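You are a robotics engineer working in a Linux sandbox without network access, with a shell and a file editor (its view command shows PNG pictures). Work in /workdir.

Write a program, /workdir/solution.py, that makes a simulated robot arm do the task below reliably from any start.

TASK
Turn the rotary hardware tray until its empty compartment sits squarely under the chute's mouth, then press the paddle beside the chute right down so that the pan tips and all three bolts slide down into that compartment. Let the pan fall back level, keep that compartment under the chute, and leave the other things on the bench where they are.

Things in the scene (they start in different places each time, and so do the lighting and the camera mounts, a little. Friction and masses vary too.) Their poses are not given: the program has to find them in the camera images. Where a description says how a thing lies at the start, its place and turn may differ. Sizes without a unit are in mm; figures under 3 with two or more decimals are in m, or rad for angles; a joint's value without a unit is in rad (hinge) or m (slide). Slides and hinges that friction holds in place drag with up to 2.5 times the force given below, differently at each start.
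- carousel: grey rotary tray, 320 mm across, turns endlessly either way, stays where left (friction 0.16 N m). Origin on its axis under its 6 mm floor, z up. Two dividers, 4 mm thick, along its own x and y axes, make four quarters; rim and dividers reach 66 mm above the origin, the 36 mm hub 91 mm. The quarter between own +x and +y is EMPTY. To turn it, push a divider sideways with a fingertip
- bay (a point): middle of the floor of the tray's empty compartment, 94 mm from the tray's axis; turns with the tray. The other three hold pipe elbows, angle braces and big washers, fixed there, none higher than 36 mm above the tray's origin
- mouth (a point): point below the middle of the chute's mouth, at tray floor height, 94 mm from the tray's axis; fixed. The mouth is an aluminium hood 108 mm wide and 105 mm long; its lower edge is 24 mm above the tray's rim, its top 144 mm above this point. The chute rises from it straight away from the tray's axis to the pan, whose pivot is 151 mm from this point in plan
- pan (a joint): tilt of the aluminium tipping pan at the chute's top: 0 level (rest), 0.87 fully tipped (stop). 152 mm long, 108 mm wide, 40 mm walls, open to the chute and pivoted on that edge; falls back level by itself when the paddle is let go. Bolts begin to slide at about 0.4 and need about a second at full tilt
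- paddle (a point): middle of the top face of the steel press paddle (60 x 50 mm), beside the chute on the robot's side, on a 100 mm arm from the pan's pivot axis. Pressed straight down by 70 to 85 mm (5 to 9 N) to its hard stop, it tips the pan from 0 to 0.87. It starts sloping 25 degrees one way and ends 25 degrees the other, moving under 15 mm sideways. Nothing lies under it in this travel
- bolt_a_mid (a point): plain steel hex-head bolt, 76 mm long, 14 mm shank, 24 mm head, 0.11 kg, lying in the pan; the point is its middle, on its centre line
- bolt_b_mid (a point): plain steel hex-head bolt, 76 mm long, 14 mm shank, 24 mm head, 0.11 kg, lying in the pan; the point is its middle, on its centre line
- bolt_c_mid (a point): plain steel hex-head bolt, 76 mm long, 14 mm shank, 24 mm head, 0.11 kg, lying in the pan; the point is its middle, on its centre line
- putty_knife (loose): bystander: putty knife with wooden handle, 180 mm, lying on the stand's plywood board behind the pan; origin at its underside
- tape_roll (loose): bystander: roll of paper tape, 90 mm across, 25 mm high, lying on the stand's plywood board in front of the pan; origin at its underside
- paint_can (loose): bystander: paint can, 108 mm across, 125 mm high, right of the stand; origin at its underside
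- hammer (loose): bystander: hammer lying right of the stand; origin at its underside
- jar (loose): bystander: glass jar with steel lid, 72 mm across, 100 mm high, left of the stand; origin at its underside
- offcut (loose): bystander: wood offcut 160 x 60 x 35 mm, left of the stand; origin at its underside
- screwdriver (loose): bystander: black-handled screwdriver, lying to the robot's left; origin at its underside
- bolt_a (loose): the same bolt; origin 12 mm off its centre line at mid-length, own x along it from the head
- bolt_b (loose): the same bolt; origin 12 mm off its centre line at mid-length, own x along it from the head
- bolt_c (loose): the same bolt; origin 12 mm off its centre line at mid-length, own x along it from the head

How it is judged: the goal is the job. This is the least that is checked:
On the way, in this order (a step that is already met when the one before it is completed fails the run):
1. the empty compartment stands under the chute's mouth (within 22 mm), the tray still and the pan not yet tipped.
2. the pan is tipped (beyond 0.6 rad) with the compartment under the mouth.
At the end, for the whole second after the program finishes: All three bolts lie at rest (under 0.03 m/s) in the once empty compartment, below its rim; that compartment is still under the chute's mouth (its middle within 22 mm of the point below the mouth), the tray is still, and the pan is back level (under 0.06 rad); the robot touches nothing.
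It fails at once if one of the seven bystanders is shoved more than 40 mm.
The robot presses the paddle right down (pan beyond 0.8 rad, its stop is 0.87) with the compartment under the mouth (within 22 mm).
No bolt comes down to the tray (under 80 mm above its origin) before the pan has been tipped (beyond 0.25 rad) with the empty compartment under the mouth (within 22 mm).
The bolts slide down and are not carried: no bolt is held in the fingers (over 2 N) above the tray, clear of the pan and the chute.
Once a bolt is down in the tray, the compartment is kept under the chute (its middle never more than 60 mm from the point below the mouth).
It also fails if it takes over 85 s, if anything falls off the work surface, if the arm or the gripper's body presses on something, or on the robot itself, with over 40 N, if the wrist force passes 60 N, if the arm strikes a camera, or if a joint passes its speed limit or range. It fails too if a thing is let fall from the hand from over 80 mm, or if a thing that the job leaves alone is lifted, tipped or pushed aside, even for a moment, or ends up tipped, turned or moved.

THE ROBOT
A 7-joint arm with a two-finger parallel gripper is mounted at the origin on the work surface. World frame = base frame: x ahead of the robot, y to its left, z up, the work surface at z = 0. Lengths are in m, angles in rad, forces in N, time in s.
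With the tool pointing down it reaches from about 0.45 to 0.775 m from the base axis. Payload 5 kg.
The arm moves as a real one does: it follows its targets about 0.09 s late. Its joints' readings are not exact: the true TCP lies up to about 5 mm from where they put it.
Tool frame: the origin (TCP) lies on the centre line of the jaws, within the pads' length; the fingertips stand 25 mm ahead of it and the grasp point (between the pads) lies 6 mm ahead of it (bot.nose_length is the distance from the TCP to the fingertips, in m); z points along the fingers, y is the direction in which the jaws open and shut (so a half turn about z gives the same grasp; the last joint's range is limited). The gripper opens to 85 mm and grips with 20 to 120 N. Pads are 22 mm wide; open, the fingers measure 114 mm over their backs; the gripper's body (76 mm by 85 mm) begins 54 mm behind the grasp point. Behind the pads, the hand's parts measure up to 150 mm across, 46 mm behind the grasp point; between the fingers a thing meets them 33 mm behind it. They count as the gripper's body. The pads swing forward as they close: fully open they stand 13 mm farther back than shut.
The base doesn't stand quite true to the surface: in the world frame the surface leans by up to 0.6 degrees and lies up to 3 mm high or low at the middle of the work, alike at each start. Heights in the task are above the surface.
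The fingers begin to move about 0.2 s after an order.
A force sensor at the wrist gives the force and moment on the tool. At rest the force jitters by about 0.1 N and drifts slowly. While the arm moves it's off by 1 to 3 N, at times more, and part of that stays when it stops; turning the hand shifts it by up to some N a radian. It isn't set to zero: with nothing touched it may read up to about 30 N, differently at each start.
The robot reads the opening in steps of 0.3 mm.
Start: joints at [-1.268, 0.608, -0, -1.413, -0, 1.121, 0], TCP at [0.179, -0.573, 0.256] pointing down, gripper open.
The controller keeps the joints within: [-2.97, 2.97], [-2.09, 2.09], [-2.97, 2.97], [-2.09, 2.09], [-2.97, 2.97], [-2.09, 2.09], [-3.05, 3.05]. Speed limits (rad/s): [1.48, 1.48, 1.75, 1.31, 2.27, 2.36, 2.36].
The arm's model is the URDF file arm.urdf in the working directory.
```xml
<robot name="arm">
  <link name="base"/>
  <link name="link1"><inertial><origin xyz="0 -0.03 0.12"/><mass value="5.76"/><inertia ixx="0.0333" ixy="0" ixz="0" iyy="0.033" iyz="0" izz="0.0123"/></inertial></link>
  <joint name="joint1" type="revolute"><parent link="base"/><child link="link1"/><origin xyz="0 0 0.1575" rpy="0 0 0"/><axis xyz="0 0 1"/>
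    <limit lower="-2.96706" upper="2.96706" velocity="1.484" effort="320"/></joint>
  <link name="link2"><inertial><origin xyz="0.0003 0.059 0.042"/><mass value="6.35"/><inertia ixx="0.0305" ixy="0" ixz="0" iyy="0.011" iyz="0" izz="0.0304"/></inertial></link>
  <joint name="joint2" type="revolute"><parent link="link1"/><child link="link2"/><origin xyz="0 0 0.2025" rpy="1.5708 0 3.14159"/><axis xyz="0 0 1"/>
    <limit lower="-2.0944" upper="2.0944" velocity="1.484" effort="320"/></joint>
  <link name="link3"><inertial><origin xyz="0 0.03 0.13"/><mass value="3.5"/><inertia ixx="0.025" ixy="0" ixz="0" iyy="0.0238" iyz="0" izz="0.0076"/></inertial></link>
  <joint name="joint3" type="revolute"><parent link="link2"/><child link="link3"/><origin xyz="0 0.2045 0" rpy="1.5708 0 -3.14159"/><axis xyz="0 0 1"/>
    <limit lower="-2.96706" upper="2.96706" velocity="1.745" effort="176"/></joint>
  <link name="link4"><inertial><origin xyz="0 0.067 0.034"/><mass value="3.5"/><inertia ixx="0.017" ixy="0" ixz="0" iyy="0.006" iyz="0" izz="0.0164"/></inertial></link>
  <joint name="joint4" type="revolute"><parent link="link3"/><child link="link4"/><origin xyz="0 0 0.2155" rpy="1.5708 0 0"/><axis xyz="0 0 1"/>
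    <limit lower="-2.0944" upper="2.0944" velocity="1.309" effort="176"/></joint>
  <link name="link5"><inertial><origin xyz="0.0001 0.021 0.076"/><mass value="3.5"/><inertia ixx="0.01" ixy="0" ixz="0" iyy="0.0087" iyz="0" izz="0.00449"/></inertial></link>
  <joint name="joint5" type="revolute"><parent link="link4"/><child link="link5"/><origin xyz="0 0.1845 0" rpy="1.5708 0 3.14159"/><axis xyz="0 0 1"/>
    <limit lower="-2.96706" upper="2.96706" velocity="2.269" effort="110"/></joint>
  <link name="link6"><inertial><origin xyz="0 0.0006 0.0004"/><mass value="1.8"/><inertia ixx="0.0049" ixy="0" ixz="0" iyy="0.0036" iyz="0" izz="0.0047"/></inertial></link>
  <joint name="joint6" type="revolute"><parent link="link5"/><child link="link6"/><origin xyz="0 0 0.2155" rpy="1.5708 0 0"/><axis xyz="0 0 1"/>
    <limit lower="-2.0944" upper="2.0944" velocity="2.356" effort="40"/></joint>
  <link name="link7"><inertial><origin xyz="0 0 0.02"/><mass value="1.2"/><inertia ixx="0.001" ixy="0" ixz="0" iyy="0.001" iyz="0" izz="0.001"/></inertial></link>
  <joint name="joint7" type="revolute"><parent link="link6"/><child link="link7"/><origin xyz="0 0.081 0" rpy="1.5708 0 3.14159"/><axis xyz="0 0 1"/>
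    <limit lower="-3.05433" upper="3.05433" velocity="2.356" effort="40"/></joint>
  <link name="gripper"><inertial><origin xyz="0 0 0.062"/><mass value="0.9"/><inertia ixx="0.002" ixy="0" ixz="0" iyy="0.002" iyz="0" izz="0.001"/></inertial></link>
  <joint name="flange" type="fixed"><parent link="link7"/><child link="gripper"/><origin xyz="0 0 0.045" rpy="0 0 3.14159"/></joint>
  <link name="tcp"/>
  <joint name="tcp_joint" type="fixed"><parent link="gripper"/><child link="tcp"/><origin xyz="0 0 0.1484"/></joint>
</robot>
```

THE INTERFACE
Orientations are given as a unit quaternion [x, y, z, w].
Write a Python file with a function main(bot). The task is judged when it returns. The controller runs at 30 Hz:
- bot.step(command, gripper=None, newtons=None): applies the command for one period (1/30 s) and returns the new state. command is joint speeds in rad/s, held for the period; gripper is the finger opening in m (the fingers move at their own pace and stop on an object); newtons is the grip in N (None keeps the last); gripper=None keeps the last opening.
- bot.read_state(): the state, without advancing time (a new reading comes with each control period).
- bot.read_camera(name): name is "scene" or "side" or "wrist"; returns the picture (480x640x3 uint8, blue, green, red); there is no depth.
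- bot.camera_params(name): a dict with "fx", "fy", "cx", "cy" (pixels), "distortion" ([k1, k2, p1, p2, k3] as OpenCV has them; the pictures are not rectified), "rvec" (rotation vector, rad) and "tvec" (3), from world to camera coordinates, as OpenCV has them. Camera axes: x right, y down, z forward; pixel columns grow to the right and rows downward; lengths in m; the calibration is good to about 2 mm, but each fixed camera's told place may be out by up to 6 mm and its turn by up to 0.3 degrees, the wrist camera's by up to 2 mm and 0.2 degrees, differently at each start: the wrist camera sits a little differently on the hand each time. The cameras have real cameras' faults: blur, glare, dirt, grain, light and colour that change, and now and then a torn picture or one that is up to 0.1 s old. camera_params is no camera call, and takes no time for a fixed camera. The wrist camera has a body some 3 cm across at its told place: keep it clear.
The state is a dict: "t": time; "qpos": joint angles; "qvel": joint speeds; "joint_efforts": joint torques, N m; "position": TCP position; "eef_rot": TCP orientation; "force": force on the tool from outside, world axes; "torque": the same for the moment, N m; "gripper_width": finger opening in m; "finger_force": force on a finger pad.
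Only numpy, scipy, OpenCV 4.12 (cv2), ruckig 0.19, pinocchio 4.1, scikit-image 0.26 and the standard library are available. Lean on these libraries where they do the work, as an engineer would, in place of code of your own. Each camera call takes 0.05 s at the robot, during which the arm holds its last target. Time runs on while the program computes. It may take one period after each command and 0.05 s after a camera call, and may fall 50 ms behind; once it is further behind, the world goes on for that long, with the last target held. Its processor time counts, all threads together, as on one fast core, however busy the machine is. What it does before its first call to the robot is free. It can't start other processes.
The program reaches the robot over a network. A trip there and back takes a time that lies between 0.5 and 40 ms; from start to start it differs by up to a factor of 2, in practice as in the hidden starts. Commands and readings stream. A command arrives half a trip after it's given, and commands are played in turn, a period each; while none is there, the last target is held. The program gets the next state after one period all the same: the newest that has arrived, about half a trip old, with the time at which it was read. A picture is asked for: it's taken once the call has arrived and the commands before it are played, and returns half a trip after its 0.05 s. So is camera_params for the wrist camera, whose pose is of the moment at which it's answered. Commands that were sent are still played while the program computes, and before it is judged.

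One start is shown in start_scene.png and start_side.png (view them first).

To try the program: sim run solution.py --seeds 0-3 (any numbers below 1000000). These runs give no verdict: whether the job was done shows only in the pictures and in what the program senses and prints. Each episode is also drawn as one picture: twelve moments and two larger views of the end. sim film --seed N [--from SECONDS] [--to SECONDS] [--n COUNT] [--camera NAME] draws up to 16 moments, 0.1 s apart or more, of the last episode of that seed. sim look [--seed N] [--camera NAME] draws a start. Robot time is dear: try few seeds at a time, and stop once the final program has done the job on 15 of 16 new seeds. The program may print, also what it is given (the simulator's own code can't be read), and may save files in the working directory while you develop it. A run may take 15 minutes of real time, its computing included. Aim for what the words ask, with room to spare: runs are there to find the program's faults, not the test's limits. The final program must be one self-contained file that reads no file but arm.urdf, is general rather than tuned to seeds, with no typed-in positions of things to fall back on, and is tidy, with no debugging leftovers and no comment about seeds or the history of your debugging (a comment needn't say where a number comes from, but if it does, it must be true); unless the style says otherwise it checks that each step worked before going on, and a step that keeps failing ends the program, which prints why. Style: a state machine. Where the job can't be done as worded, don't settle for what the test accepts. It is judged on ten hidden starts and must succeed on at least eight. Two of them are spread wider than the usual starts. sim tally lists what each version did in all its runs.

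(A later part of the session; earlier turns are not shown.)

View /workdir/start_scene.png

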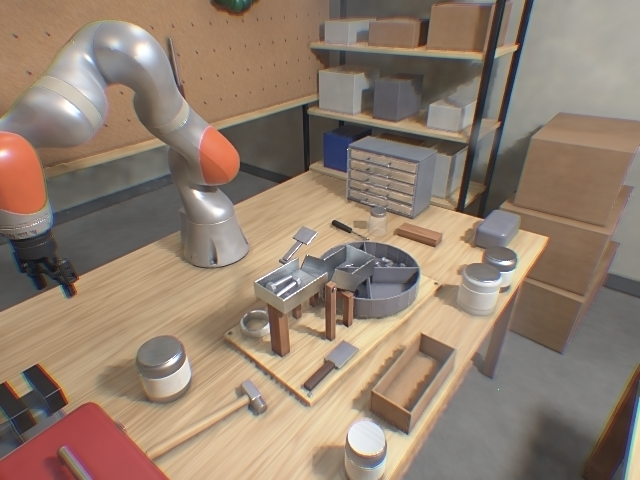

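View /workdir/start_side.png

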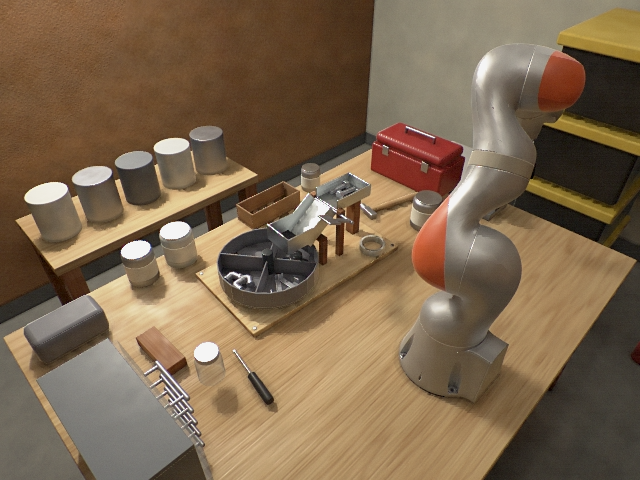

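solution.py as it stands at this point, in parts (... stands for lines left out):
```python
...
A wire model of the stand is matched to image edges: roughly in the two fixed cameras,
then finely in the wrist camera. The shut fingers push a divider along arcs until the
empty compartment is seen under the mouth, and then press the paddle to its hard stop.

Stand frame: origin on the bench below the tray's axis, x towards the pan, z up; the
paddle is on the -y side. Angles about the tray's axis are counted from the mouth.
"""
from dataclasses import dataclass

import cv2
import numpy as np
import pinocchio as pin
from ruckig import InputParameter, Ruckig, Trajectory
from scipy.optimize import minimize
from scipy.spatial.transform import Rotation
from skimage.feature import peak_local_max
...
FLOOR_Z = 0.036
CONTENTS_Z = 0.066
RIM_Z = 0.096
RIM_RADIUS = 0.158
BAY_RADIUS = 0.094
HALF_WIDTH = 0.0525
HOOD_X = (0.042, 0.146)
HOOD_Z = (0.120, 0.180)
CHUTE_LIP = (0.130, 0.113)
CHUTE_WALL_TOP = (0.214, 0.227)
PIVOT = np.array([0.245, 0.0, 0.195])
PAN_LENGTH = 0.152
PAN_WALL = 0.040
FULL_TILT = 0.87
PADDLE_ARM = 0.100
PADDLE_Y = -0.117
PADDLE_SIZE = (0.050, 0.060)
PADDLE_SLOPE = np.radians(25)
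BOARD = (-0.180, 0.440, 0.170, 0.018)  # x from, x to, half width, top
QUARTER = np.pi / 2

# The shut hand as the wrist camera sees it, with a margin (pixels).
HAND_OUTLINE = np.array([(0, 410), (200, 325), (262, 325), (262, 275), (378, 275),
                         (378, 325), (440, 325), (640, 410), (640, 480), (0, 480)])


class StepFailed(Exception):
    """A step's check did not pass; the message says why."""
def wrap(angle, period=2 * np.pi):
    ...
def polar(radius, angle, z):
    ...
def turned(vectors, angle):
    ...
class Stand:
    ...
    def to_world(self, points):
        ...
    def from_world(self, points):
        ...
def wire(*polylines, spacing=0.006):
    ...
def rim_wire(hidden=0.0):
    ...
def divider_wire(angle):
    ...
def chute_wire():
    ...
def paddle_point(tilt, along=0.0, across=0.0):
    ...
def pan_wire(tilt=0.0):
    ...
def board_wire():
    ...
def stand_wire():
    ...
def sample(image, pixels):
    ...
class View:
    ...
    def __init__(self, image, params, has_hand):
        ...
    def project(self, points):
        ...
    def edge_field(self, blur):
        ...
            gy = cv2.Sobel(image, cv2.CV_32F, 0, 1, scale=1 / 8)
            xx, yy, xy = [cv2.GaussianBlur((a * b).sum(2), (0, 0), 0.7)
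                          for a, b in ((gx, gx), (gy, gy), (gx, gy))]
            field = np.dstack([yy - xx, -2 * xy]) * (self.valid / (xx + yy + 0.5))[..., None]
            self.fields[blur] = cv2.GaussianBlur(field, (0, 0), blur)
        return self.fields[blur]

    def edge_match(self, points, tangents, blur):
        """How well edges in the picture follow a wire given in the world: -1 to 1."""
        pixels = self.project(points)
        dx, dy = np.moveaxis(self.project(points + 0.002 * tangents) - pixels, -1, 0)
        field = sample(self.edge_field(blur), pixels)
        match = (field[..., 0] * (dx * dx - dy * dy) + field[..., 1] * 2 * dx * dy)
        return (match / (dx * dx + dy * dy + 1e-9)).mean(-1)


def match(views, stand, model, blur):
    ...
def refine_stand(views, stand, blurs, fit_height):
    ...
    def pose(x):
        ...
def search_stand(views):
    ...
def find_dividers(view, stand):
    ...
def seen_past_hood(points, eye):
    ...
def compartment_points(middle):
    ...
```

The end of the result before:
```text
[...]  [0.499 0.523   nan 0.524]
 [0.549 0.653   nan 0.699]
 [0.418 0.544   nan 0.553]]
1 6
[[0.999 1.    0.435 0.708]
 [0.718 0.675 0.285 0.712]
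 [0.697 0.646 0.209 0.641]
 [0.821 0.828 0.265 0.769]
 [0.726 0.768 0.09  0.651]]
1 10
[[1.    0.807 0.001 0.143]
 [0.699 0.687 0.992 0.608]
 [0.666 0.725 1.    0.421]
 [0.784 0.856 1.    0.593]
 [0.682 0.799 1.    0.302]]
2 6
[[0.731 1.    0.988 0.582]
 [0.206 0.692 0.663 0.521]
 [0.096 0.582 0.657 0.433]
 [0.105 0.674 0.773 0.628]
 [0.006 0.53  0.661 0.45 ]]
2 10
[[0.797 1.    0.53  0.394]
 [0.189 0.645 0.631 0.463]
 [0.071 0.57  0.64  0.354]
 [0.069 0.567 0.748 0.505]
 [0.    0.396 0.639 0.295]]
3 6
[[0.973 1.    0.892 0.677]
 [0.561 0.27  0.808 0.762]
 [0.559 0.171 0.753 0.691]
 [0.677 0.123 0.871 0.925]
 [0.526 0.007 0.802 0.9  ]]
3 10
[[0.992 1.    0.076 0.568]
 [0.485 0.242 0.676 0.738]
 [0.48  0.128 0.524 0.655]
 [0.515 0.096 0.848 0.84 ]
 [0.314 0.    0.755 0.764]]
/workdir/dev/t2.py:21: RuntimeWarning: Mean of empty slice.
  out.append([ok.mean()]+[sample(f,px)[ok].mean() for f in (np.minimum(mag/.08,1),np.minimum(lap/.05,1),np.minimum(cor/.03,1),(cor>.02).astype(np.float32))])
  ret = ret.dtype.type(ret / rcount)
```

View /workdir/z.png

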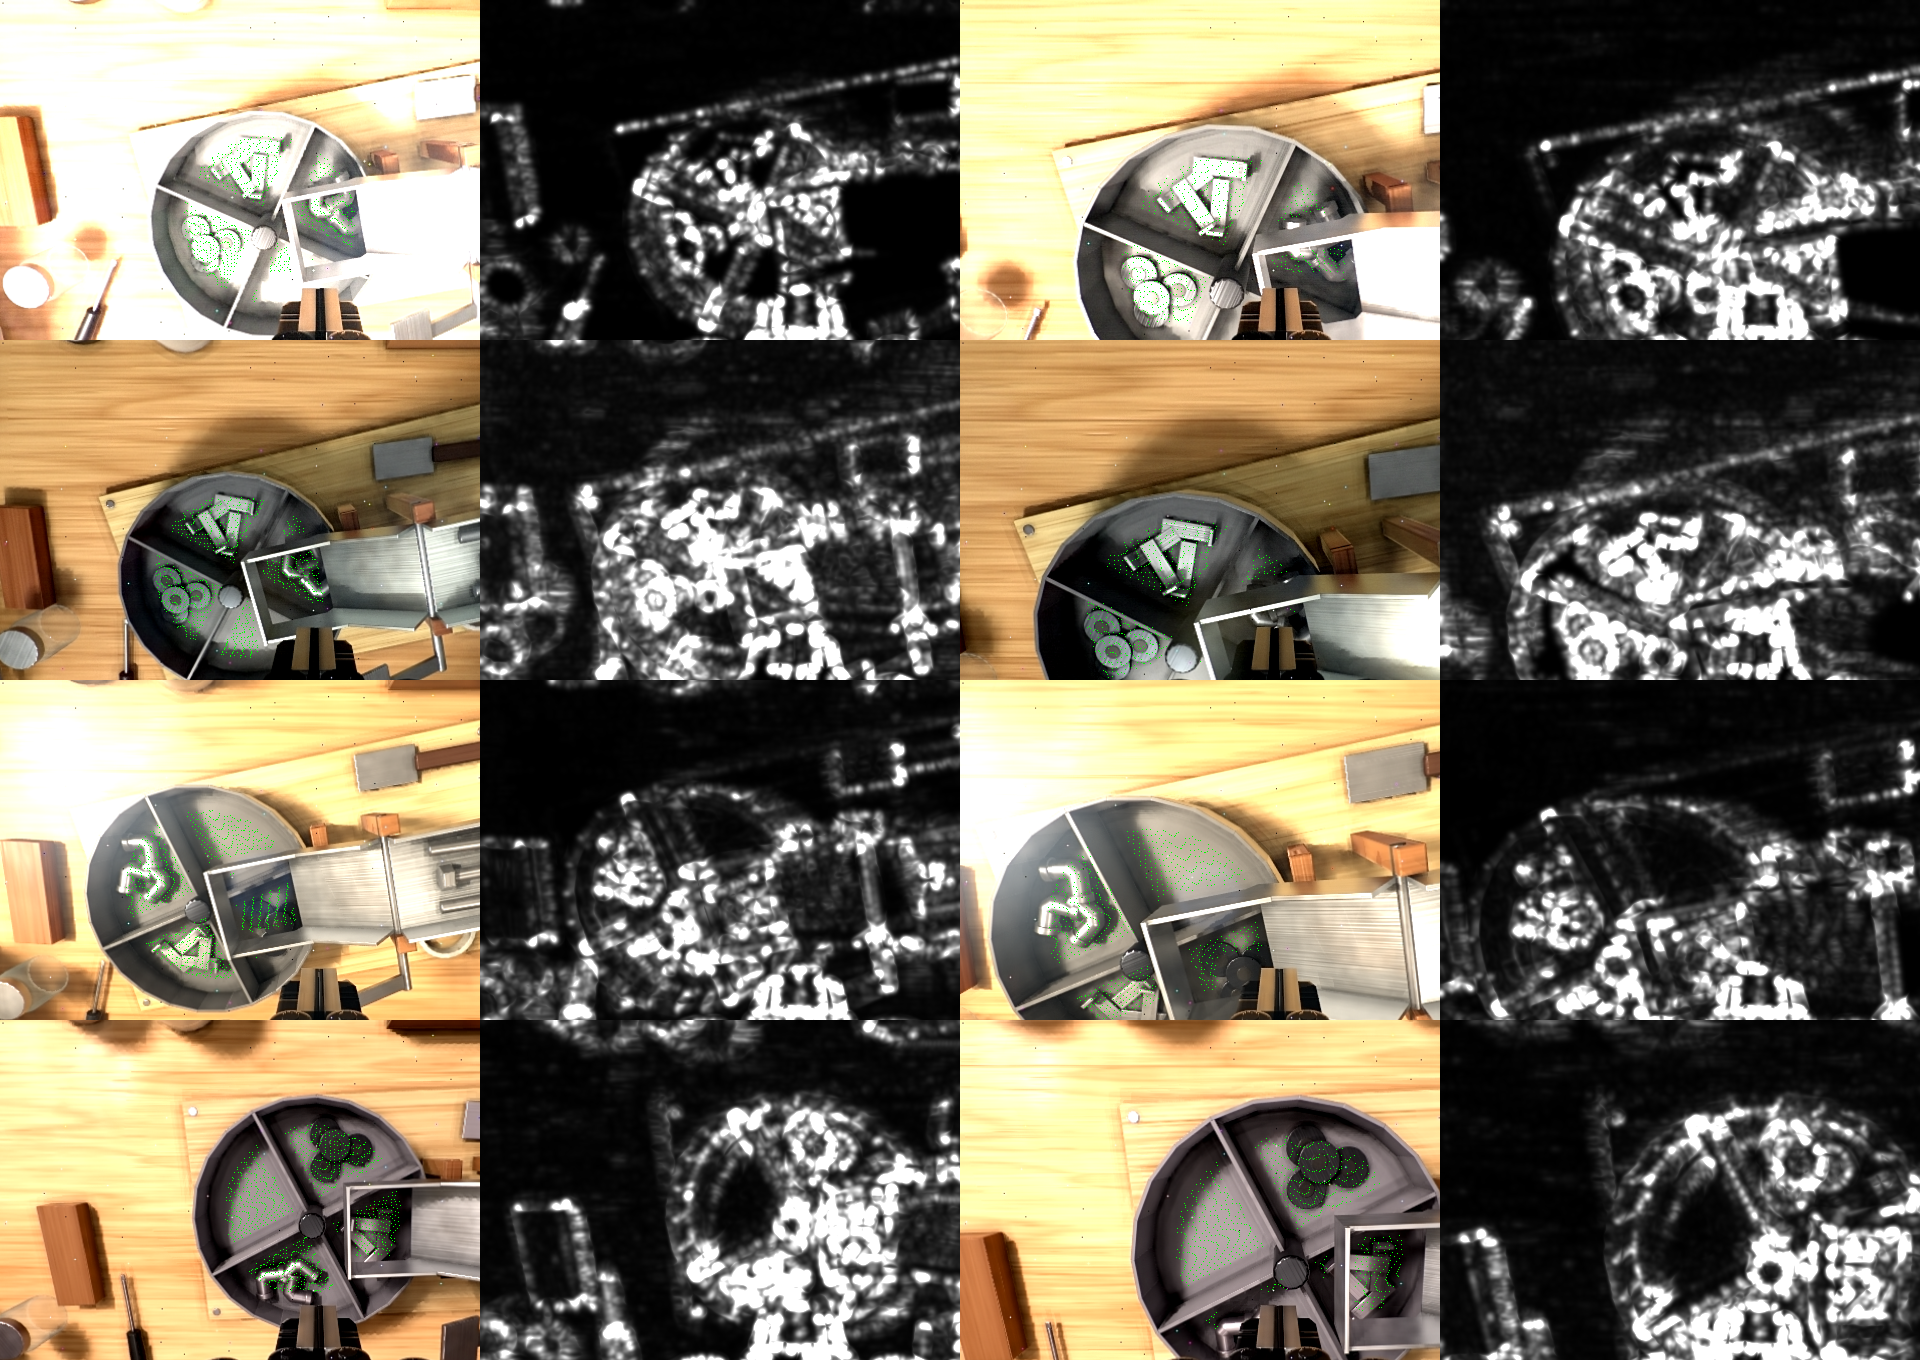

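```bash
cd /workdir; python3 - <<'E'
s=open('solution.py').read()
s=s.replace('''# The shut hand as''','''# The arm and its hand.
DT = 1 / 30
JOINT_RANGE = np.array([2.97, 2.09, 2.97, 2.09, 2.97, 2.09, 3.05]) - 0.02
JOINT_SPEED = 0.6 * np.array([1.48, 1.48, 1.75, 1.31, 2.27, 2.36, 2.36])
SHOULDER_Z = 0.360
WRIST_TO_TCP = 0.2744
WRIST_REACH = (0.435, 0.790)  # from the shoulder, clear of the elbow's limit and of full stretch
TIP_HALF = (0.011, 0.0073)  # the shut fingertips, along the tool's x and y
CAMERA_OFFSET = 0.066  # along the tool's x

# The job.
LOOK_Z = 0.470  # fingertip heights above the bench
TRAVEL_Z = 0.330
HOVER_Z = 0.130
PUSH_Z = (RIM_Z + CONTENTS_Z) / 2 - 0.001
PUSH_RADIUS = 0.118
PUSH_GAP = 0.011
PUSH_SECTOR = np.radians([85, 275])  # where the hand stays clear of hood and paddle
AIM = np.radians(4)  # 6.6 mm at the middle of the compartment
STOP_FORCE = 16.0
POUR_TIME = 2.5
MAX_TRIES = 3
MAX_STROKES = 6
LAST_START = 72.0  # s; no stroke or press is begun after this

# The shut hand as''')
s=s.replace('''    def edge_match(self''','''    def clutter(self, points):
        """For each world point: whether it is in the picture, and whether corners lie there."""
        grey = cv2.medianBlur(cv2.cvtColor(self.image, cv2.COLOR_BGR2GRAY), 3)
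        grey = cv2.GaussianBlur(np.log(grey.astype(np.float32) + 15), (0, 0), 0.8)
        gx, gy = cv2.Sobel(grey, -1, 1, 0, scale=1 / 8), cv2.Sobel(grey, -1, 0, 1, scale=1 / 8)
        xx, yy, xy = [cv2.GaussianBlur(product, (0, 0), 2) for product in (gx * gx, gy * gy, gx * gy)]
        weaker_direction = (xx + yy) / 2 - np.hypot((xx - yy) / 2, xy)
        pixels = self.project(points)
        return sample(self.valid, pixels) > 0.99, sample(weaker_direction, pixels) > 0.02 ** 2

    def edge_match(self''')
s+='''

def count_clutter(view, stand, middle):
    """In one compartment: how many grid points show clutter, and how many are seen."""
    points = compartment_points(middle)
    seen, cluttered = view.clutter(stand.to_world(points))
    seen &= seen_past_hood(points, stand.from_world(view.centre))
    return np.array([np.sum(cluttered & seen), np.sum(seen)])


def slide_clutter(view, stand):
    """The cluttered share of the floors of the pan and the chute."""
    x, y = np.mgrid[CHUTE_LIP[0] + 0.015:PIVOT[0] + PAN_LENGTH - 0.02:0.002, -0.04:0.04:0.002].reshape(2, -1)
    z = np.interp(x, [CHUTE_LIP[0], PIVOT[0]], [CHUTE_LIP[1], PIVOT[2]]) + 0.010
    seen, cluttered = view.clutter(stand.to_world(np.c_[x, y, z][abs(x - PIVOT[0]) > 0.015]))
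    return np.sum(cluttered & seen) / max(np.sum(seen), 1)


def pan_tilt(view, stand):
    tilts = np.arange(-0.04, FULL_TILT, 0.02)
    return max(tilts, key=lambda tilt: match([view], stand, pan_wire(tilt), 1.5))


# ---------------------------------------------------------------- motion

def profile(start, goal, speed, acceleration):
    """Jerk-limited positions from rest to rest, one for each control period."""
    size = len(start)
    request, trajectory = InputParameter(size), Trajectory(size)
    request.current_position, request.target_position = list(start), list(goal)
    request.max_velocity = list(np.broadcast_to(speed, size))
    request.max_acceleration = [acceleration] * size
    request.max_jerk = [6 * acceleration] * size
    Ruckig(size).calculate(request, trajectory)
    times = np.minimum(np.arange(DT, trajectory.duration + DT, DT), trajectory.duration)
    return np.array([trajectory.at_time(t)[0] for t in times]).reshape(-1, size)


class Arm:
    """Moves the shut fingertips through world points, pointing down, at a given yaw."""

    def __init__(self, bot):
        self.model = pin.buildModelFromUrdf("arm.urdf")
        self.data = self.model.createData()
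        self.frame = self.model.getFrameId("tcp")
        self.bot = bot
        self.state = bot.read_state()
        self.target = np.array(self.state["qpos"])
        self.force_zero = np.array(self.state["force"])
        self.yaw = np.arctan2(*self.tcp(self.target).rotation[1::-1, 0])

    def tcp(self, q):
        pin.framesForwardKinematics(self.model, self.data, q)
        return self.data.oMf[self.frame].copy()

    def tip(self):
        """Where the fingertips were last sent."""
        return self.tcp(self.target).act(np.array([0, 0, self.bot.nose_length]))

    def orientation(self, tip):
        """Straight down, but leaning as far as it takes to keep the wrist within reach."""
        length = WRIST_TO_TCP + self.bot.nose_length
        radius, height = np.hypot(*tip[:2]), tip[2] + length - SHOULDER_Z
        limits = np.sqrt(np.maximum(np.square(WRIST_REACH) - height ** 2, 0))
        lean = np.arcsin(np.clip((np.clip(radius, *limits) - radius) / length, -0.4, 0.4))
        axis = np.array([-tip[1], tip[0], 0]) / radius
        return (Rotation.from_rotvec(lean * axis) * Rotation.from_euler("xz", [np.pi, self.yaw])).as_matrix()

    def solve(self, tip):
        """Joint angles for a fingertip position, with the third joint left as it is."""
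        rotation = self.orientation(tip)
        position = tip - self.bot.nose_length * rotation[:, 2]
        q, free = self.target.copy(), [0, 1, 3, 4, 5, 6]
        for _ in range(100):
            pose = self.tcp(q)
            error = np.r_[position - pose.translation, pin.log3(rotation @ pose.rotation.T)]
            if np.linalg.norm(error) < 1e-5 and np.all(abs(q) < JOINT_RANGE):
                return q
            jacobian = pin.computeFrameJacobian(self.model, self.data, q, self.frame,
                                                pin.LOCAL_WORLD_ALIGNED)[:, free]
            step = np.linalg.solve(jacobian.T @ jacobian + 1e-5 * np.eye(6), jacobian.T @ error)
            q[free] += step / max(1, abs(step).max() / 0.3)
        raise StepFailed(f"{tip.round(3)} is out of reach")

    def send(self, q):
        speeds = (q - self.target) / DT
        speeds /= max(1, np.max(abs(speeds) / (1.3 * JOINT_SPEED)))
        self.state = self.bot.step(speeds, gripper=0.0, newtons=60)
        self.target = self.target + speeds * DT

    def rest(self, seconds):
        for _ in range(round(seconds / DT)):
            self.send(self.target)

    def zero_force(self):
        self.rest(0.25)
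        self.force_zero = np.array(self.state["force"])

    def force(self):
        return np.linalg.norm(self.state["force"] - self.force_zero)

    def swing_to(self, tip):
        """A move in joint space, for free air."""
        for q in profile(self.target, self.solve(tip), JOINT_SPEED, 2.5):
            self.send(q)

    def follow(self, tips, max_force=np.inf):
        """One fingertip position a period; False if the force limit ended the move."""
        for tip in tips:
            self.send(self.solve(tip))
            if self.force() > max_force:
                return False
        return True

    def line_to(self, tip, speed=0.25, max_force=np.inf):
        start = self.tip()
        length = max(np.linalg.norm(tip - start), 1e-6)
        shares = profile([0], [length], speed, 1.0) / length
        return self.follow(start + shares * (tip - start), max_force)

    def rise_to(self, z, speed=0.25):
        tip = self.tip()
        if tip[2] < z - 0.001:
            self.line_to(np.r_[tip[:2], z], speed)

    def look(self, camera):
        """The median of three pictures, which removes a torn one and some of the grain."""
        a, b, c = [self.bot.read_camera(camera) for _ in range(3)]
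        image = np.maximum(np.minimum(a, b), np.minimum(np.maximum(a, b), c))
        return View(image, self.bot.camera_params(camera), has_hand=camera == "wrist")


def contact_angle(divider):
    """The angle between a divider and the middle of the fingertips when they touch it."""
    reach = TIP_HALF[0] * abs(np.cos(divider)) + TIP_HALF[1] * abs(np.sin(divider)) + 0.002
    return np.arcsin(reach / PUSH_RADIUS)


def plan_stroke(bay):
    """The stroke that turns the bay farthest towards the mouth.

    Returns the fingertips' first and last angle, and the turn that the tray will make.
    """
    sense = -np.sign(bay)
    low, high = PUSH_SECTOR
    strokes = []
    for divider in (bay + (np.arange(4) + 0.5) * QUARTER) % (2 * np.pi):
        first = divider - sense * (contact_angle(divider) + PUSH_GAP / PUSH_RADIUS)
        if low <= first <= high:
            goal = divider - bay
            last = np.clip(goal - sense * contact_angle(goal), low, high)
            turn = last + sense * contact_angle(np.clip(goal, low, high)) - divider
            strokes.append((first, last, turn))
    return max(strokes, key=lambda s: sense * s[2] - 0.01 * abs(s[0] + s[1] - 2 * np.pi))


def press_point(tilt):
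    """Where the fingertips are while an edge of theirs holds the paddle at a tilt."""
    return paddle_point(tilt, across=-0.004) + (0, 0, TIP_HALF[1] * abs(np.tan(PADDLE_SLOPE - tilt)))


# ---------------------------------------------------------------- state machine

class Job:
    """Each state is a method that returns the next state, or raises StepFailed."""

    def __init__(self, bot):
        self.arm = Arm(bot)
        self.stand = None
        self.tray_angle = 0.0  # the middle of the first compartment
        self.clutter = np.zeros((4, 2))  # for each compartment: cluttered and seen points so far
        self.bay = None  # the middle of the empty compartment
        self.empty = None  # its index
        self.full_pan = None  # the pan's clutter with the bolts in it
        self.strokes = 0
        self.presses = 0
        self.poured = False
        self.failures = Counter()

    def run(self):
        state = self.find_stand
        while state:
            try:
                state = state()
            except StepFailed as failure:
                name = state.__name__
                self.failures[name] += 1
                self.log(f"{name} failed: {failure}")
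                self.arm.rise_to(TRAVEL_Z, speed=0.1)
                if self.failures[name] >= MAX_TRIES or self.arm.state["t"] > LAST_START:
                    self.log(f"giving up in {name}: {failure}")
                    return
                if state in (self.turn_tray, self.press_paddle):
                    state = self.read_tray
                elif state == self.survey:
                    state = self.find_stand
        self.log("done")

    def log(self, text):
        print(f"[{self.arm.state['t']:5.1f} s] {text}")

    def look_from(self, x, y):
        """A wrist picture from above a point of the stand; each failure shifts the viewpoint."""
        shift = 0.02 * np.sin(2.0 * self.failures.total())
        self.arm.rise_to(TRAVEL_Z)
        self.arm.swing_to(self.stand.to_world([x + shift, y - CAMERA_OFFSET, LOOK_Z]))
        self.arm.rest(0.35)
        return self.arm.look("wrist")

    def look_at_pan(self):
        return self.look_from(PIVOT[0], -0.035)

    def look_at_tray(self):
        return self.look_from(0.01, 0.0)

    def find_stand(self):
        """Find the stand roughly, in the fixed cameras."""
        self.stand, score = search_stand([self.arm.look("scene"), self.arm.look("side")])
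        self.log(f"stand near {self.stand.origin.round(3)}, match {score:.2f}")
        if score < 0.18:
            raise StepFailed("the fixed cameras do not show the stand")
        self.arm.rise_to(TRAVEL_Z)
        self.arm.yaw = self.stand.yaw + QUARTER
        return self.survey

    def survey(self):
        """Fix the stand's pose in two wrist pictures."""
        views = [self.look_at_pan(), self.look_at_tray()]
        stand, score = refine_stand(views, self.stand, (5, 2.5, 1), fit_height=True)
        self.log(f"stand at {stand.origin.round(4)}, yaw {np.degrees(stand.yaw):.1f}, match {score:.2f}")
        if score < 0.18 or abs(stand.origin[2]) > 0.012:
            raise StepFailed("the stand's model does not fit the wrist pictures")
        self.stand = stand
        self.full_pan = slide_clutter(views[0], stand)
        return self.read_tray

    def read_tray(self):
        """Measure the tray's angle, tell which compartment is empty, and decide what is next."""
        view = self.look_at_tray()
        dividers, score = find_dividers(view, self.stand)
        if score < 0.25:
            raise StepFailed("the dividers are not seen")
        self.tray_angle += wrap(dividers + QUARTER / 2 - self.tray_angle, QUARTER)
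        middles = wrap(self.tray_angle + np.arange(4) * QUARTER)
        counts = np.array([count_clutter(view, self.stand, middle) for middle in middles])
        shares = counts[:, 0] / np.maximum(counts[:, 1], 1)
        if not self.presses:
            self.choose_empty(counts)
        self.bay = middles[self.empty]
        self.log(f"bay {np.degrees(self.bay):.1f} deg from the mouth, dividers {score:.2f}, clutter {shares.round(2)}")
        if abs(self.bay) > AIM:
            return self.turn_tray
        if not self.poured:
            return self.press_paddle
        return None

    def choose_empty(self, counts):
        self.clutter += counts
        shares = (self.clutter[:, 0] + 20) / (self.clutter[:, 1] + 40)
        order = np.argsort(shares)
        if shares[order[0]] > 0.6 * shares[order[1]]:
            raise StepFailed(f"no compartment is clearly the empty one: {shares.round(2)}")
        self.empty = order[0]

    def turn_tray(self):
        """Lower the fingertips behind a divider and push it along an arc."""
        if self.strokes >= MAX_STROKES:
            raise StepFailed("the tray does not come into line")
        self.strokes += 1
        arm = self.arm
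        first, last, turn = plan_stroke(self.bay)

        def at(angle, z=PUSH_Z):
            return self.stand.to_world(polar(PUSH_RADIUS, angle, z))

        arm.swing_to(at(first, TRAVEL_Z))
        arm.line_to(at(first, HOVER_Z))
        arm.zero_force()
        if not arm.line_to(at(first), speed=0.04, max_force=8):
            raise StepFailed("the fingertips met something on their way into the tray")
        angles = profile([first], [last], 0.7, 1.5)[:, 0]
        free = arm.follow(at(angles), max_force=20)
        reached = np.arctan2(*self.stand.from_world(arm.tip())[1::-1])
        self.tray_angle += turn - wrap(last - reached)
        arm.rest(0.15)
        arm.line_to(at(reached - np.sign(turn) * 0.005 / PUSH_RADIUS))
        if not free:
            raise StepFailed("the tray is blocked")
        return self.read_tray

    def press_paddle(self):
        """Follow the paddle down its arc, creep on to the hard stop, wait, and let it up."""
        arm = self.arm

        def path(tilts):
            return self.stand.to_world([press_point(tilt) for tilt in np.ravel(tilts)])

        above, near_stop, past_stop = -0.15, FULL_TILT - 0.10, FULL_TILT + 0.12
        start = path(above)[0]
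        arm.swing_to(np.r_[start[:2], TRAVEL_Z])
        arm.line_to(start)
        arm.zero_force()
        self.presses += 1
        stopped = not (arm.follow(path(profile([above], [near_stop], 0.45, 1.5)), STOP_FORCE + 4)
                       and arm.follow(path(np.arange(near_stop, past_stop, 0.05 * DT)), STOP_FORCE))
        tilt = PADDLE_SLOPE - np.arctan2(*((self.stand.from_world(arm.tip()) - PIVOT)[[2, 0]] * (1, -1)))
        height = self.stand.from_world(arm.tip())[2] - press_point(FULL_TILT)[2]
        at_stop = stopped and height < 0.008
        arm.rest(POUR_TIME if at_stop else 0.2)
        self.log(f"paddle held {1000 * height:+.1f} mm from its expected stop with {arm.force():.1f} N")
        arm.line_to(start, speed=0.05)
        if not at_stop:
            raise StepFailed("the paddle's hard stop was not felt where it should be")
        return self.check_pan

    def check_pan(self):
        """The pan must be level again, and the bolts gone from it and from the chute."""
        view = self.look_at_pan()
        tilt, clutter = pan_tilt(view, self.stand), slide_clutter(view, self.stand)
        self.log(f"pan at {tilt:.2f} rad, clutter {clutter:.3f} against {self.full_pan:.3f} when full")
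        self.poured = True
        return self.read_tray


def main(bot):
    Job(bot).run()
'''
s=s.replace("from dataclasses","from collections import Counter\nfrom dataclasses")
open('solution.py','w').write(s)
E
cat > dev/rec.py <<'E'

import pickle as _p, time as _t
_main=main
def main(bot):
    log=[];views=[]
    class B:
        nose_length=bot.nose_length
        read_state=bot.read_state; read_camera=bot.read_camera; camera_params=bot.camera_params
        def step(s,*a,**k):
            st=bot.step(*a,**k); log.append(np.r_[st['t'],st['position'],st['force']]); return st
    B.read_state=staticmethod(bot.read_state);B.read_camera=staticmethod(bot.read_camera);B.camera_params=staticmethod(bot.camera_params)
    old=View.__init__
    def init(s,image,params,has_hand): views.append((image,params,has_hand,log[-1][0] if log else 0)); old(s,image,params,has_hand)
    View.__init__=init
    job=Job(B()); name='%06d'%(_t.time()*1000%1e6); print('REC',name)
    try: job.run()
    finally: _p.dump(dict(log=np.array(log),views=views,origin=job.stand.origin,yaw=job.stand.yaw),open(f'dev/data/r{name}.pkl','wb'))
E
cat > dev/run.sh <<'E'
cd /workdir; cat solution.py dev/rec.py > dev/rec_run.py; sim run dev/rec_run.py --seeds $1 | tee dev/out.txt
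awk '/^seed [0-9]+:/{s=$2; sub(":","",s)} /REC/{print "mv dev/data/r"$2".pkl dev/data/seed"s".pkl"}' dev/out.txt | sh
E
sh dev/run.sh 2-3
```

```text
seed 2: ran (32.02 s, 0.74 s of it while the program computed)
  peaks (forces smoothed over 0.04 s; joint_speed as a share of its limit): {'wrist_N': 25.06, 'joint_speed': 0.6}
  printed:
    REC 054557
    [  0.0 s] stand near [0.545 0.262 0.   ], match 0.43
    [  5.3 s] stand at [ 0.5431  0.2543 -0.0014], yaw -78.5, match 0.50
    [  6.3 s] bay 56.5 deg from the mouth, dividers 0.73, clutter [0.17 0.   0.66 0.61]
    [ 15.8 s] bay -2.0 deg from the mouth, dividers 0.69, clutter [0.3  0.01 0.66 0.54]
    [ 24.7 s] paddle held +2.3 mm from its expected stop with 25.2 N
    [ 28.9 s] pan at 0.02 rad, clutter 0.001 against 0.158 when full
    [ 30.5 s] bay -2.0 deg from the mouth, dividers 0.71, clutter [0.3  0.29 0.65 0.53]
    [ 30.5 s] done
seed 3: ran (42.56 s, 0.82 s of it while the program computed)
  peaks (forces smoothed over 0.04 s; joint_speed as a share of its limit): {'wrist_N': 24.33, 'joint_speed': 0.6}
  printed:
    REC 054556
    [  0.0 s] stand near [0.577 0.099 0.   ], match 0.45
    [  5.0 s] stand at [ 5.768e-01  1.044e-01 -3.000e-04], yaw -87.4, match 0.55
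    [  6.0 s] bay 160.0 deg from the mouth, dividers 0.82, clutter [0.8  0.55 0.02 0.79]
    [ 17.4 s] bay 31.0 deg from the mouth, dividers 0.82, clutter [0.65 0.7  0.03 0.76]
    [ 26.2 s] bay -1.5 deg from the mouth, dividers 0.71, clutter [0.63 0.58 0.19 0.77]
    [ 35.2 s] paddle held +1.5 mm from its expected stop with 24.5 N
    [ 39.5 s] pan at 0.00 rad, clutter 0.014 against 0.261 when full
    [ 41.0 s] bay -1.5 deg from the mouth, dividers 0.70, clutter [0.62 0.56 0.68 0.77]
    [ 41.0 s] done
seed 2 drawn, picture: /workdir/pics/film_7_2.png
seed 3 drawn, picture: /workdir/pics/film_7_3.png
2 run
```

View /workdir/pics/film_7_3.png

```bash
cd /workdir; cat > dev/show.py <<'E'
import sys,pickle,cv2,numpy as np
rows=[]
for s in sys.argv[1:]:
    d=pickle.load(open(f'dev/data/seed{s}.pkl','rb')); V=d['views']
    r=[V[3][0][:300,140:500].copy(),V[-3][0][:300,140:500],V[-2][0][:300,100:560],V[-1][0][:300,140:500],cv2.resize(V[-1][0][70:220,300:450],(300,300),interpolation=cv2.INTER_CUBIC)]
    cv2.putText(r[0],s,(5,25),0,.9,(255,0,0),2); rows.append(cv2.hconcat(r))
cv2.imwrite('z.png',cv2.vconcat(rows))
E
python3 dev/show.py 2 3; python3 -c "
import pickle,numpy as np
np.set_printoptions(precision=3,suppress=True,linewidth=150)
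L=pickle.load(open('dev/data/seed3.pkl','rb'))['log']; L[:,4:]-=L[np.searchsorted(L[:,0],28.5),4:]
print(L[(L[:,0]>9)&(L[:,0]<15.5)][::6]);print(L[(L[:,0]>28)&(L[:,0]<32.2)][::5]);print(L[(L[:,0]>32.2)&(L[:,0]<33.1)]);print(L[(L[:,0]>35)&(L[:,0]<38)][::5])"
```

View /workdir/z.png

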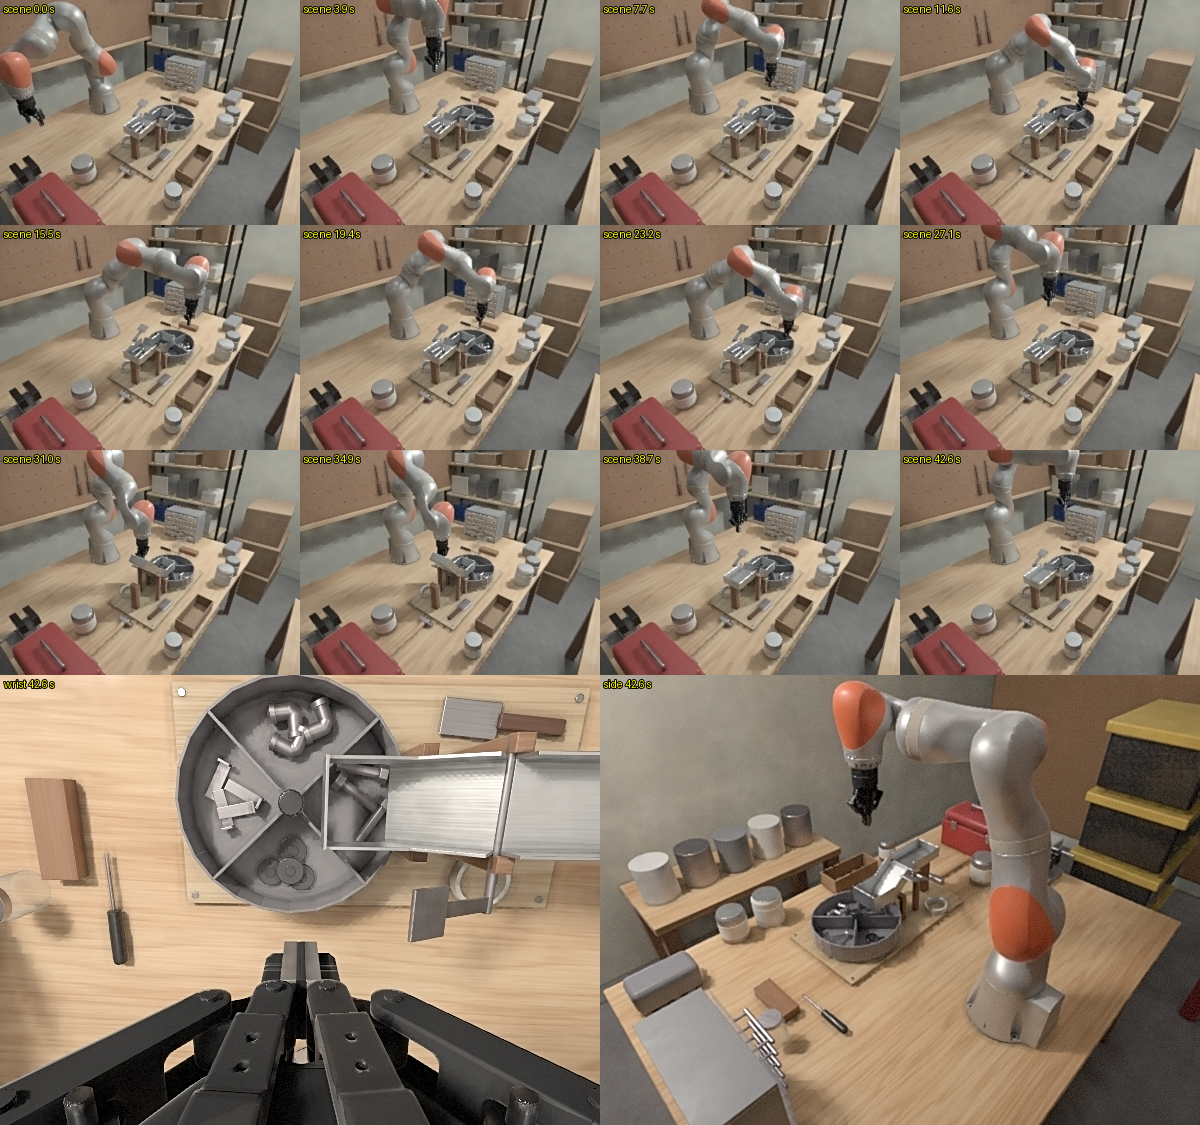

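```text
[[ 9.008  0.5    0.194  0.147  0.152 -0.26  -0.201]
 [ 9.208  0.5    0.194  0.139 -0.354  0.066  0.206]
 [ 9.408  0.5    0.194  0.131 -0.568 -0.175  0.101]
 [ 9.608  0.5    0.194  0.123 -0.437 -0.191  0.203]
 [ 9.808  0.5    0.194  0.115 -0.235  0.019  0.054]
 [10.008  0.5    0.194  0.107 -0.261 -0.113 -0.558]
 [10.208  0.5    0.194  0.105 -0.366 -0.114  0.017]
 [10.408  0.503  0.196  0.105 -0.792 -0.37  -0.396]
 [10.608  0.51   0.202  0.105 -2.77  -2.373  0.745]
 [10.808  0.523  0.21   0.105 -1.599 -1.51  -0.257]
 [11.008  0.539  0.216  0.105 -1.231 -1.766 -0.105]
 [11.208  0.555  0.22   0.105 -1.601 -1.321  0.465]
 [11.408  0.571  0.222  0.105 -2.18  -1.201 -0.082]
 [11.608  0.587  0.222  0.105 -2.298 -1.145 -0.099]
 [11.808  0.604  0.219  0.105 -3.335 -0.722 -0.516]
 [12.008  0.619  0.214  0.105 -2.867 -0.749 -0.458]
 [12.208  0.634  0.207  0.105 -3.193 -0.465  0.642]
 [12.408  0.648  0.198  0.105 -2.533  0.107  0.264]
 [12.608  0.66   0.187  0.105 -2.683  0.354 -0.114]
 [12.808  0.671  0.175  0.105 -2.571  0.864  0.354]
 [13.008  0.68   0.161  0.105 -2.226  1.402  0.141]
 [13.208  0.687  0.146  0.105 -2.644  1.746 -0.052]
 [13.408  0.692  0.13   0.105 -2.035  1.28   0.401]
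 [13.608  0.694  0.115  0.105 -1.804  1.102 -0.974]
 [13.808  0.695  0.104  0.105 -1.719  0.813  0.27 ]
 [14.008  0.695  0.1    0.105 -1.393  1.419  0.032]
 [14.208  0.695  0.1    0.105 -1.354  1.68   0.005]
 [14.408  0.695  0.102  0.105 -0.086 -0.128 -0.067]
 [14.608  0.695  0.105  0.105 -0.342 -0.116 -0.702]
 [14.808  0.695  0.104  0.121  0.034 -0.219 -1.686]
 [15.008  0.695  0.105  0.166 -0.915 -0.843 -0.518]
 [15.208  0.695  0.105  0.216 -1.289  0.321 -0.011]
 [15.408  0.695  0.105  0.266  0.254  1.23  -0.463]]
[[28.033  0.463 -0.063  0.296 -0.244  0.217 -1.974]
 [28.2    0.463 -0.063  0.281 -0.007 -0.302 -1.349]
 [28.367  0.463 -0.063  0.28  -0.116  0.037  0.077]
 [28.533  0.463 -0.063  0.28  -0.034 -0.03   0.002]
 [28.7    0.463 -0.062  0.28  -0.088  0.083  0.115]
 [28.867  0.463 -0.061  0.277 -0.252  0.218  0.166]
 [29.033  0.463 -0.058  0.27  -0.213 -0.198  0.006]
 [29.2    0.463 -0.054  0.263 -1.701  1.889  7.144]
 [29.367  0.463 -0.051  0.256 -0.663  3.263  7.72 ]
 [29.533  0.463 -0.049  0.248 -0.578  3.952  6.868]
 [29.7    0.463 -0.047  0.24   0.195  4.58   6.201]
 [29.867  0.463 -0.046  0.232  0.761  4.274  5.563]
 [30.033  0.463 -0.046  0.224  0.67   2.043  3.665]
 [30.2    0.463 -0.046  0.216 -0.208  0.332  2.352]
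 [30.367  0.463 -0.047  0.209 -0.148  0.579  2.48 ]
 [30.533  0.463 -0.048  0.203 -0.199  0.851  1.907]
 [30.7    0.463 -0.049  0.196  0.323  2.953  1.76 ]
 [30.867  0.463 -0.051  0.191  0.418  2.547  1.125]
 [31.033  0.463 -0.051  0.19   0.06   2.445  1.234]
 [31.2    0.463 -0.051  0.189 -0.102  2.735  1.259]
 [31.367  0.463 -0.052  0.189 -0.018  2.39   0.935]
 [31.533  0.463 -0.052  0.188 -0.033  2.661  1.06 ]
 [31.7    0.463 -0.052  0.187 -0.022  2.433  1.006]
 [31.867  0.463 -0.053  0.186 -0.073  2.282  0.817]
 [32.033  0.463 -0.053  0.186  0.048  2.17   1.025]]
[[32.233  0.463 -0.053  0.185  0.009  2.346  0.675]
 [32.267  0.463 -0.053  0.185  0.102  2.333  0.851]
 [32.3    0.463 -0.053  0.185 -0.036  2.414  0.966]
 [32.333  0.463 -0.053  0.184 -0.133  2.211  0.739]
 [32.367  0.463 -0.053  0.184 -0.217  2.118  0.827]
 [32.4    0.463 -0.054  0.184 -0.209  2.172  0.803]
 [32.433  0.463 -0.054  0.184 -0.185  2.233  0.837]
 [32.467  0.463 -0.054  0.184 -0.227  2.264  0.912]
 [32.5    0.463 -0.054  0.184 -0.112  2.074  0.724]
 [32.533  0.463 -0.054  0.184 -0.337  2.216  1.136]
 [32.567  0.463 -0.054  0.183 -0.603  3.198  4.339]
 [32.6    0.463 -0.054  0.183 -1.254  3.705  7.399]
 [32.633  0.463 -0.054  0.183 -1.893  4.367 10.509]
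 [32.667  0.463 -0.054  0.183 -2.63   4.957 13.601]
 [32.7    0.463 -0.054  0.183 -3.325  5.579 16.792]
 [32.733  0.463 -0.054  0.183 -4.096  6.228 19.874]
 [32.767  0.463 -0.054  0.183 -4.661  6.658 22.081]
 [32.8    0.463 -0.054  0.183 -5.045  6.711 22.789]
 [32.833  0.463 -0.054  0.183 -5.086  6.817 22.813]
 [32.867  0.463 -0.054  0.183 -5.159  6.692 22.815]
 [32.9    0.463 -0.054  0.183 -5.067  6.669 22.92 ]
 [32.933  0.463 -0.054  0.183 -5.079  6.813 22.773]
 [32.967  0.463 -0.054  0.183 -5.049  6.767 22.731]
 [33.     0.463 -0.054  0.183 -5.148  6.755 22.863]
 [33.033  0.463 -0.054  0.183 -5.147  6.769 22.737]
 [33.067  0.463 -0.054  0.183 -5.096  6.862 22.819]]
[[35.033  0.463 -0.054  0.183 -5.36   6.782 22.912]
 [35.2    0.463 -0.054  0.183 -5.325  6.821 22.96 ]
 [35.367  0.463 -0.054  0.184  0.213  5.051  0.532]
 [35.533  0.463 -0.055  0.191 -0.627  1.507  0.519]
 [35.7    0.463 -0.056  0.199  0.202  0.663  0.585]
 [35.867  0.463 -0.056  0.207 -0.275  0.706  0.34 ]
 [36.033  0.463 -0.057  0.216 -0.091  1.517  0.983]
 [36.2    0.463 -0.058  0.224 -0.477  1.401  1.476]
 [36.367  0.463 -0.059  0.232 -0.188 -0.866  0.998]
 [36.533  0.463 -0.059  0.24   0.112 -1.471  0.925]
 [36.7    0.463 -0.06   0.249 -0.616 -0.852  0.887]
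 [36.867  0.463 -0.061  0.257 -0.615 -1.341  0.787]
 [37.033  0.463 -0.061  0.265 -0.134 -0.244 -0.228]
 [37.2    0.463 -0.062  0.274  0.151  0.283 -0.171]
 [37.367  0.463 -0.063  0.279  0.172 -0.066  0.932]
 [37.533  0.463 -0.063  0.281  0.058  0.135 -0.905]
 [37.7    0.463 -0.063  0.296  0.242 -0.285 -1.502]
 [37.867  0.463 -0.063  0.327 -0.768  0.083  0.789]]
```

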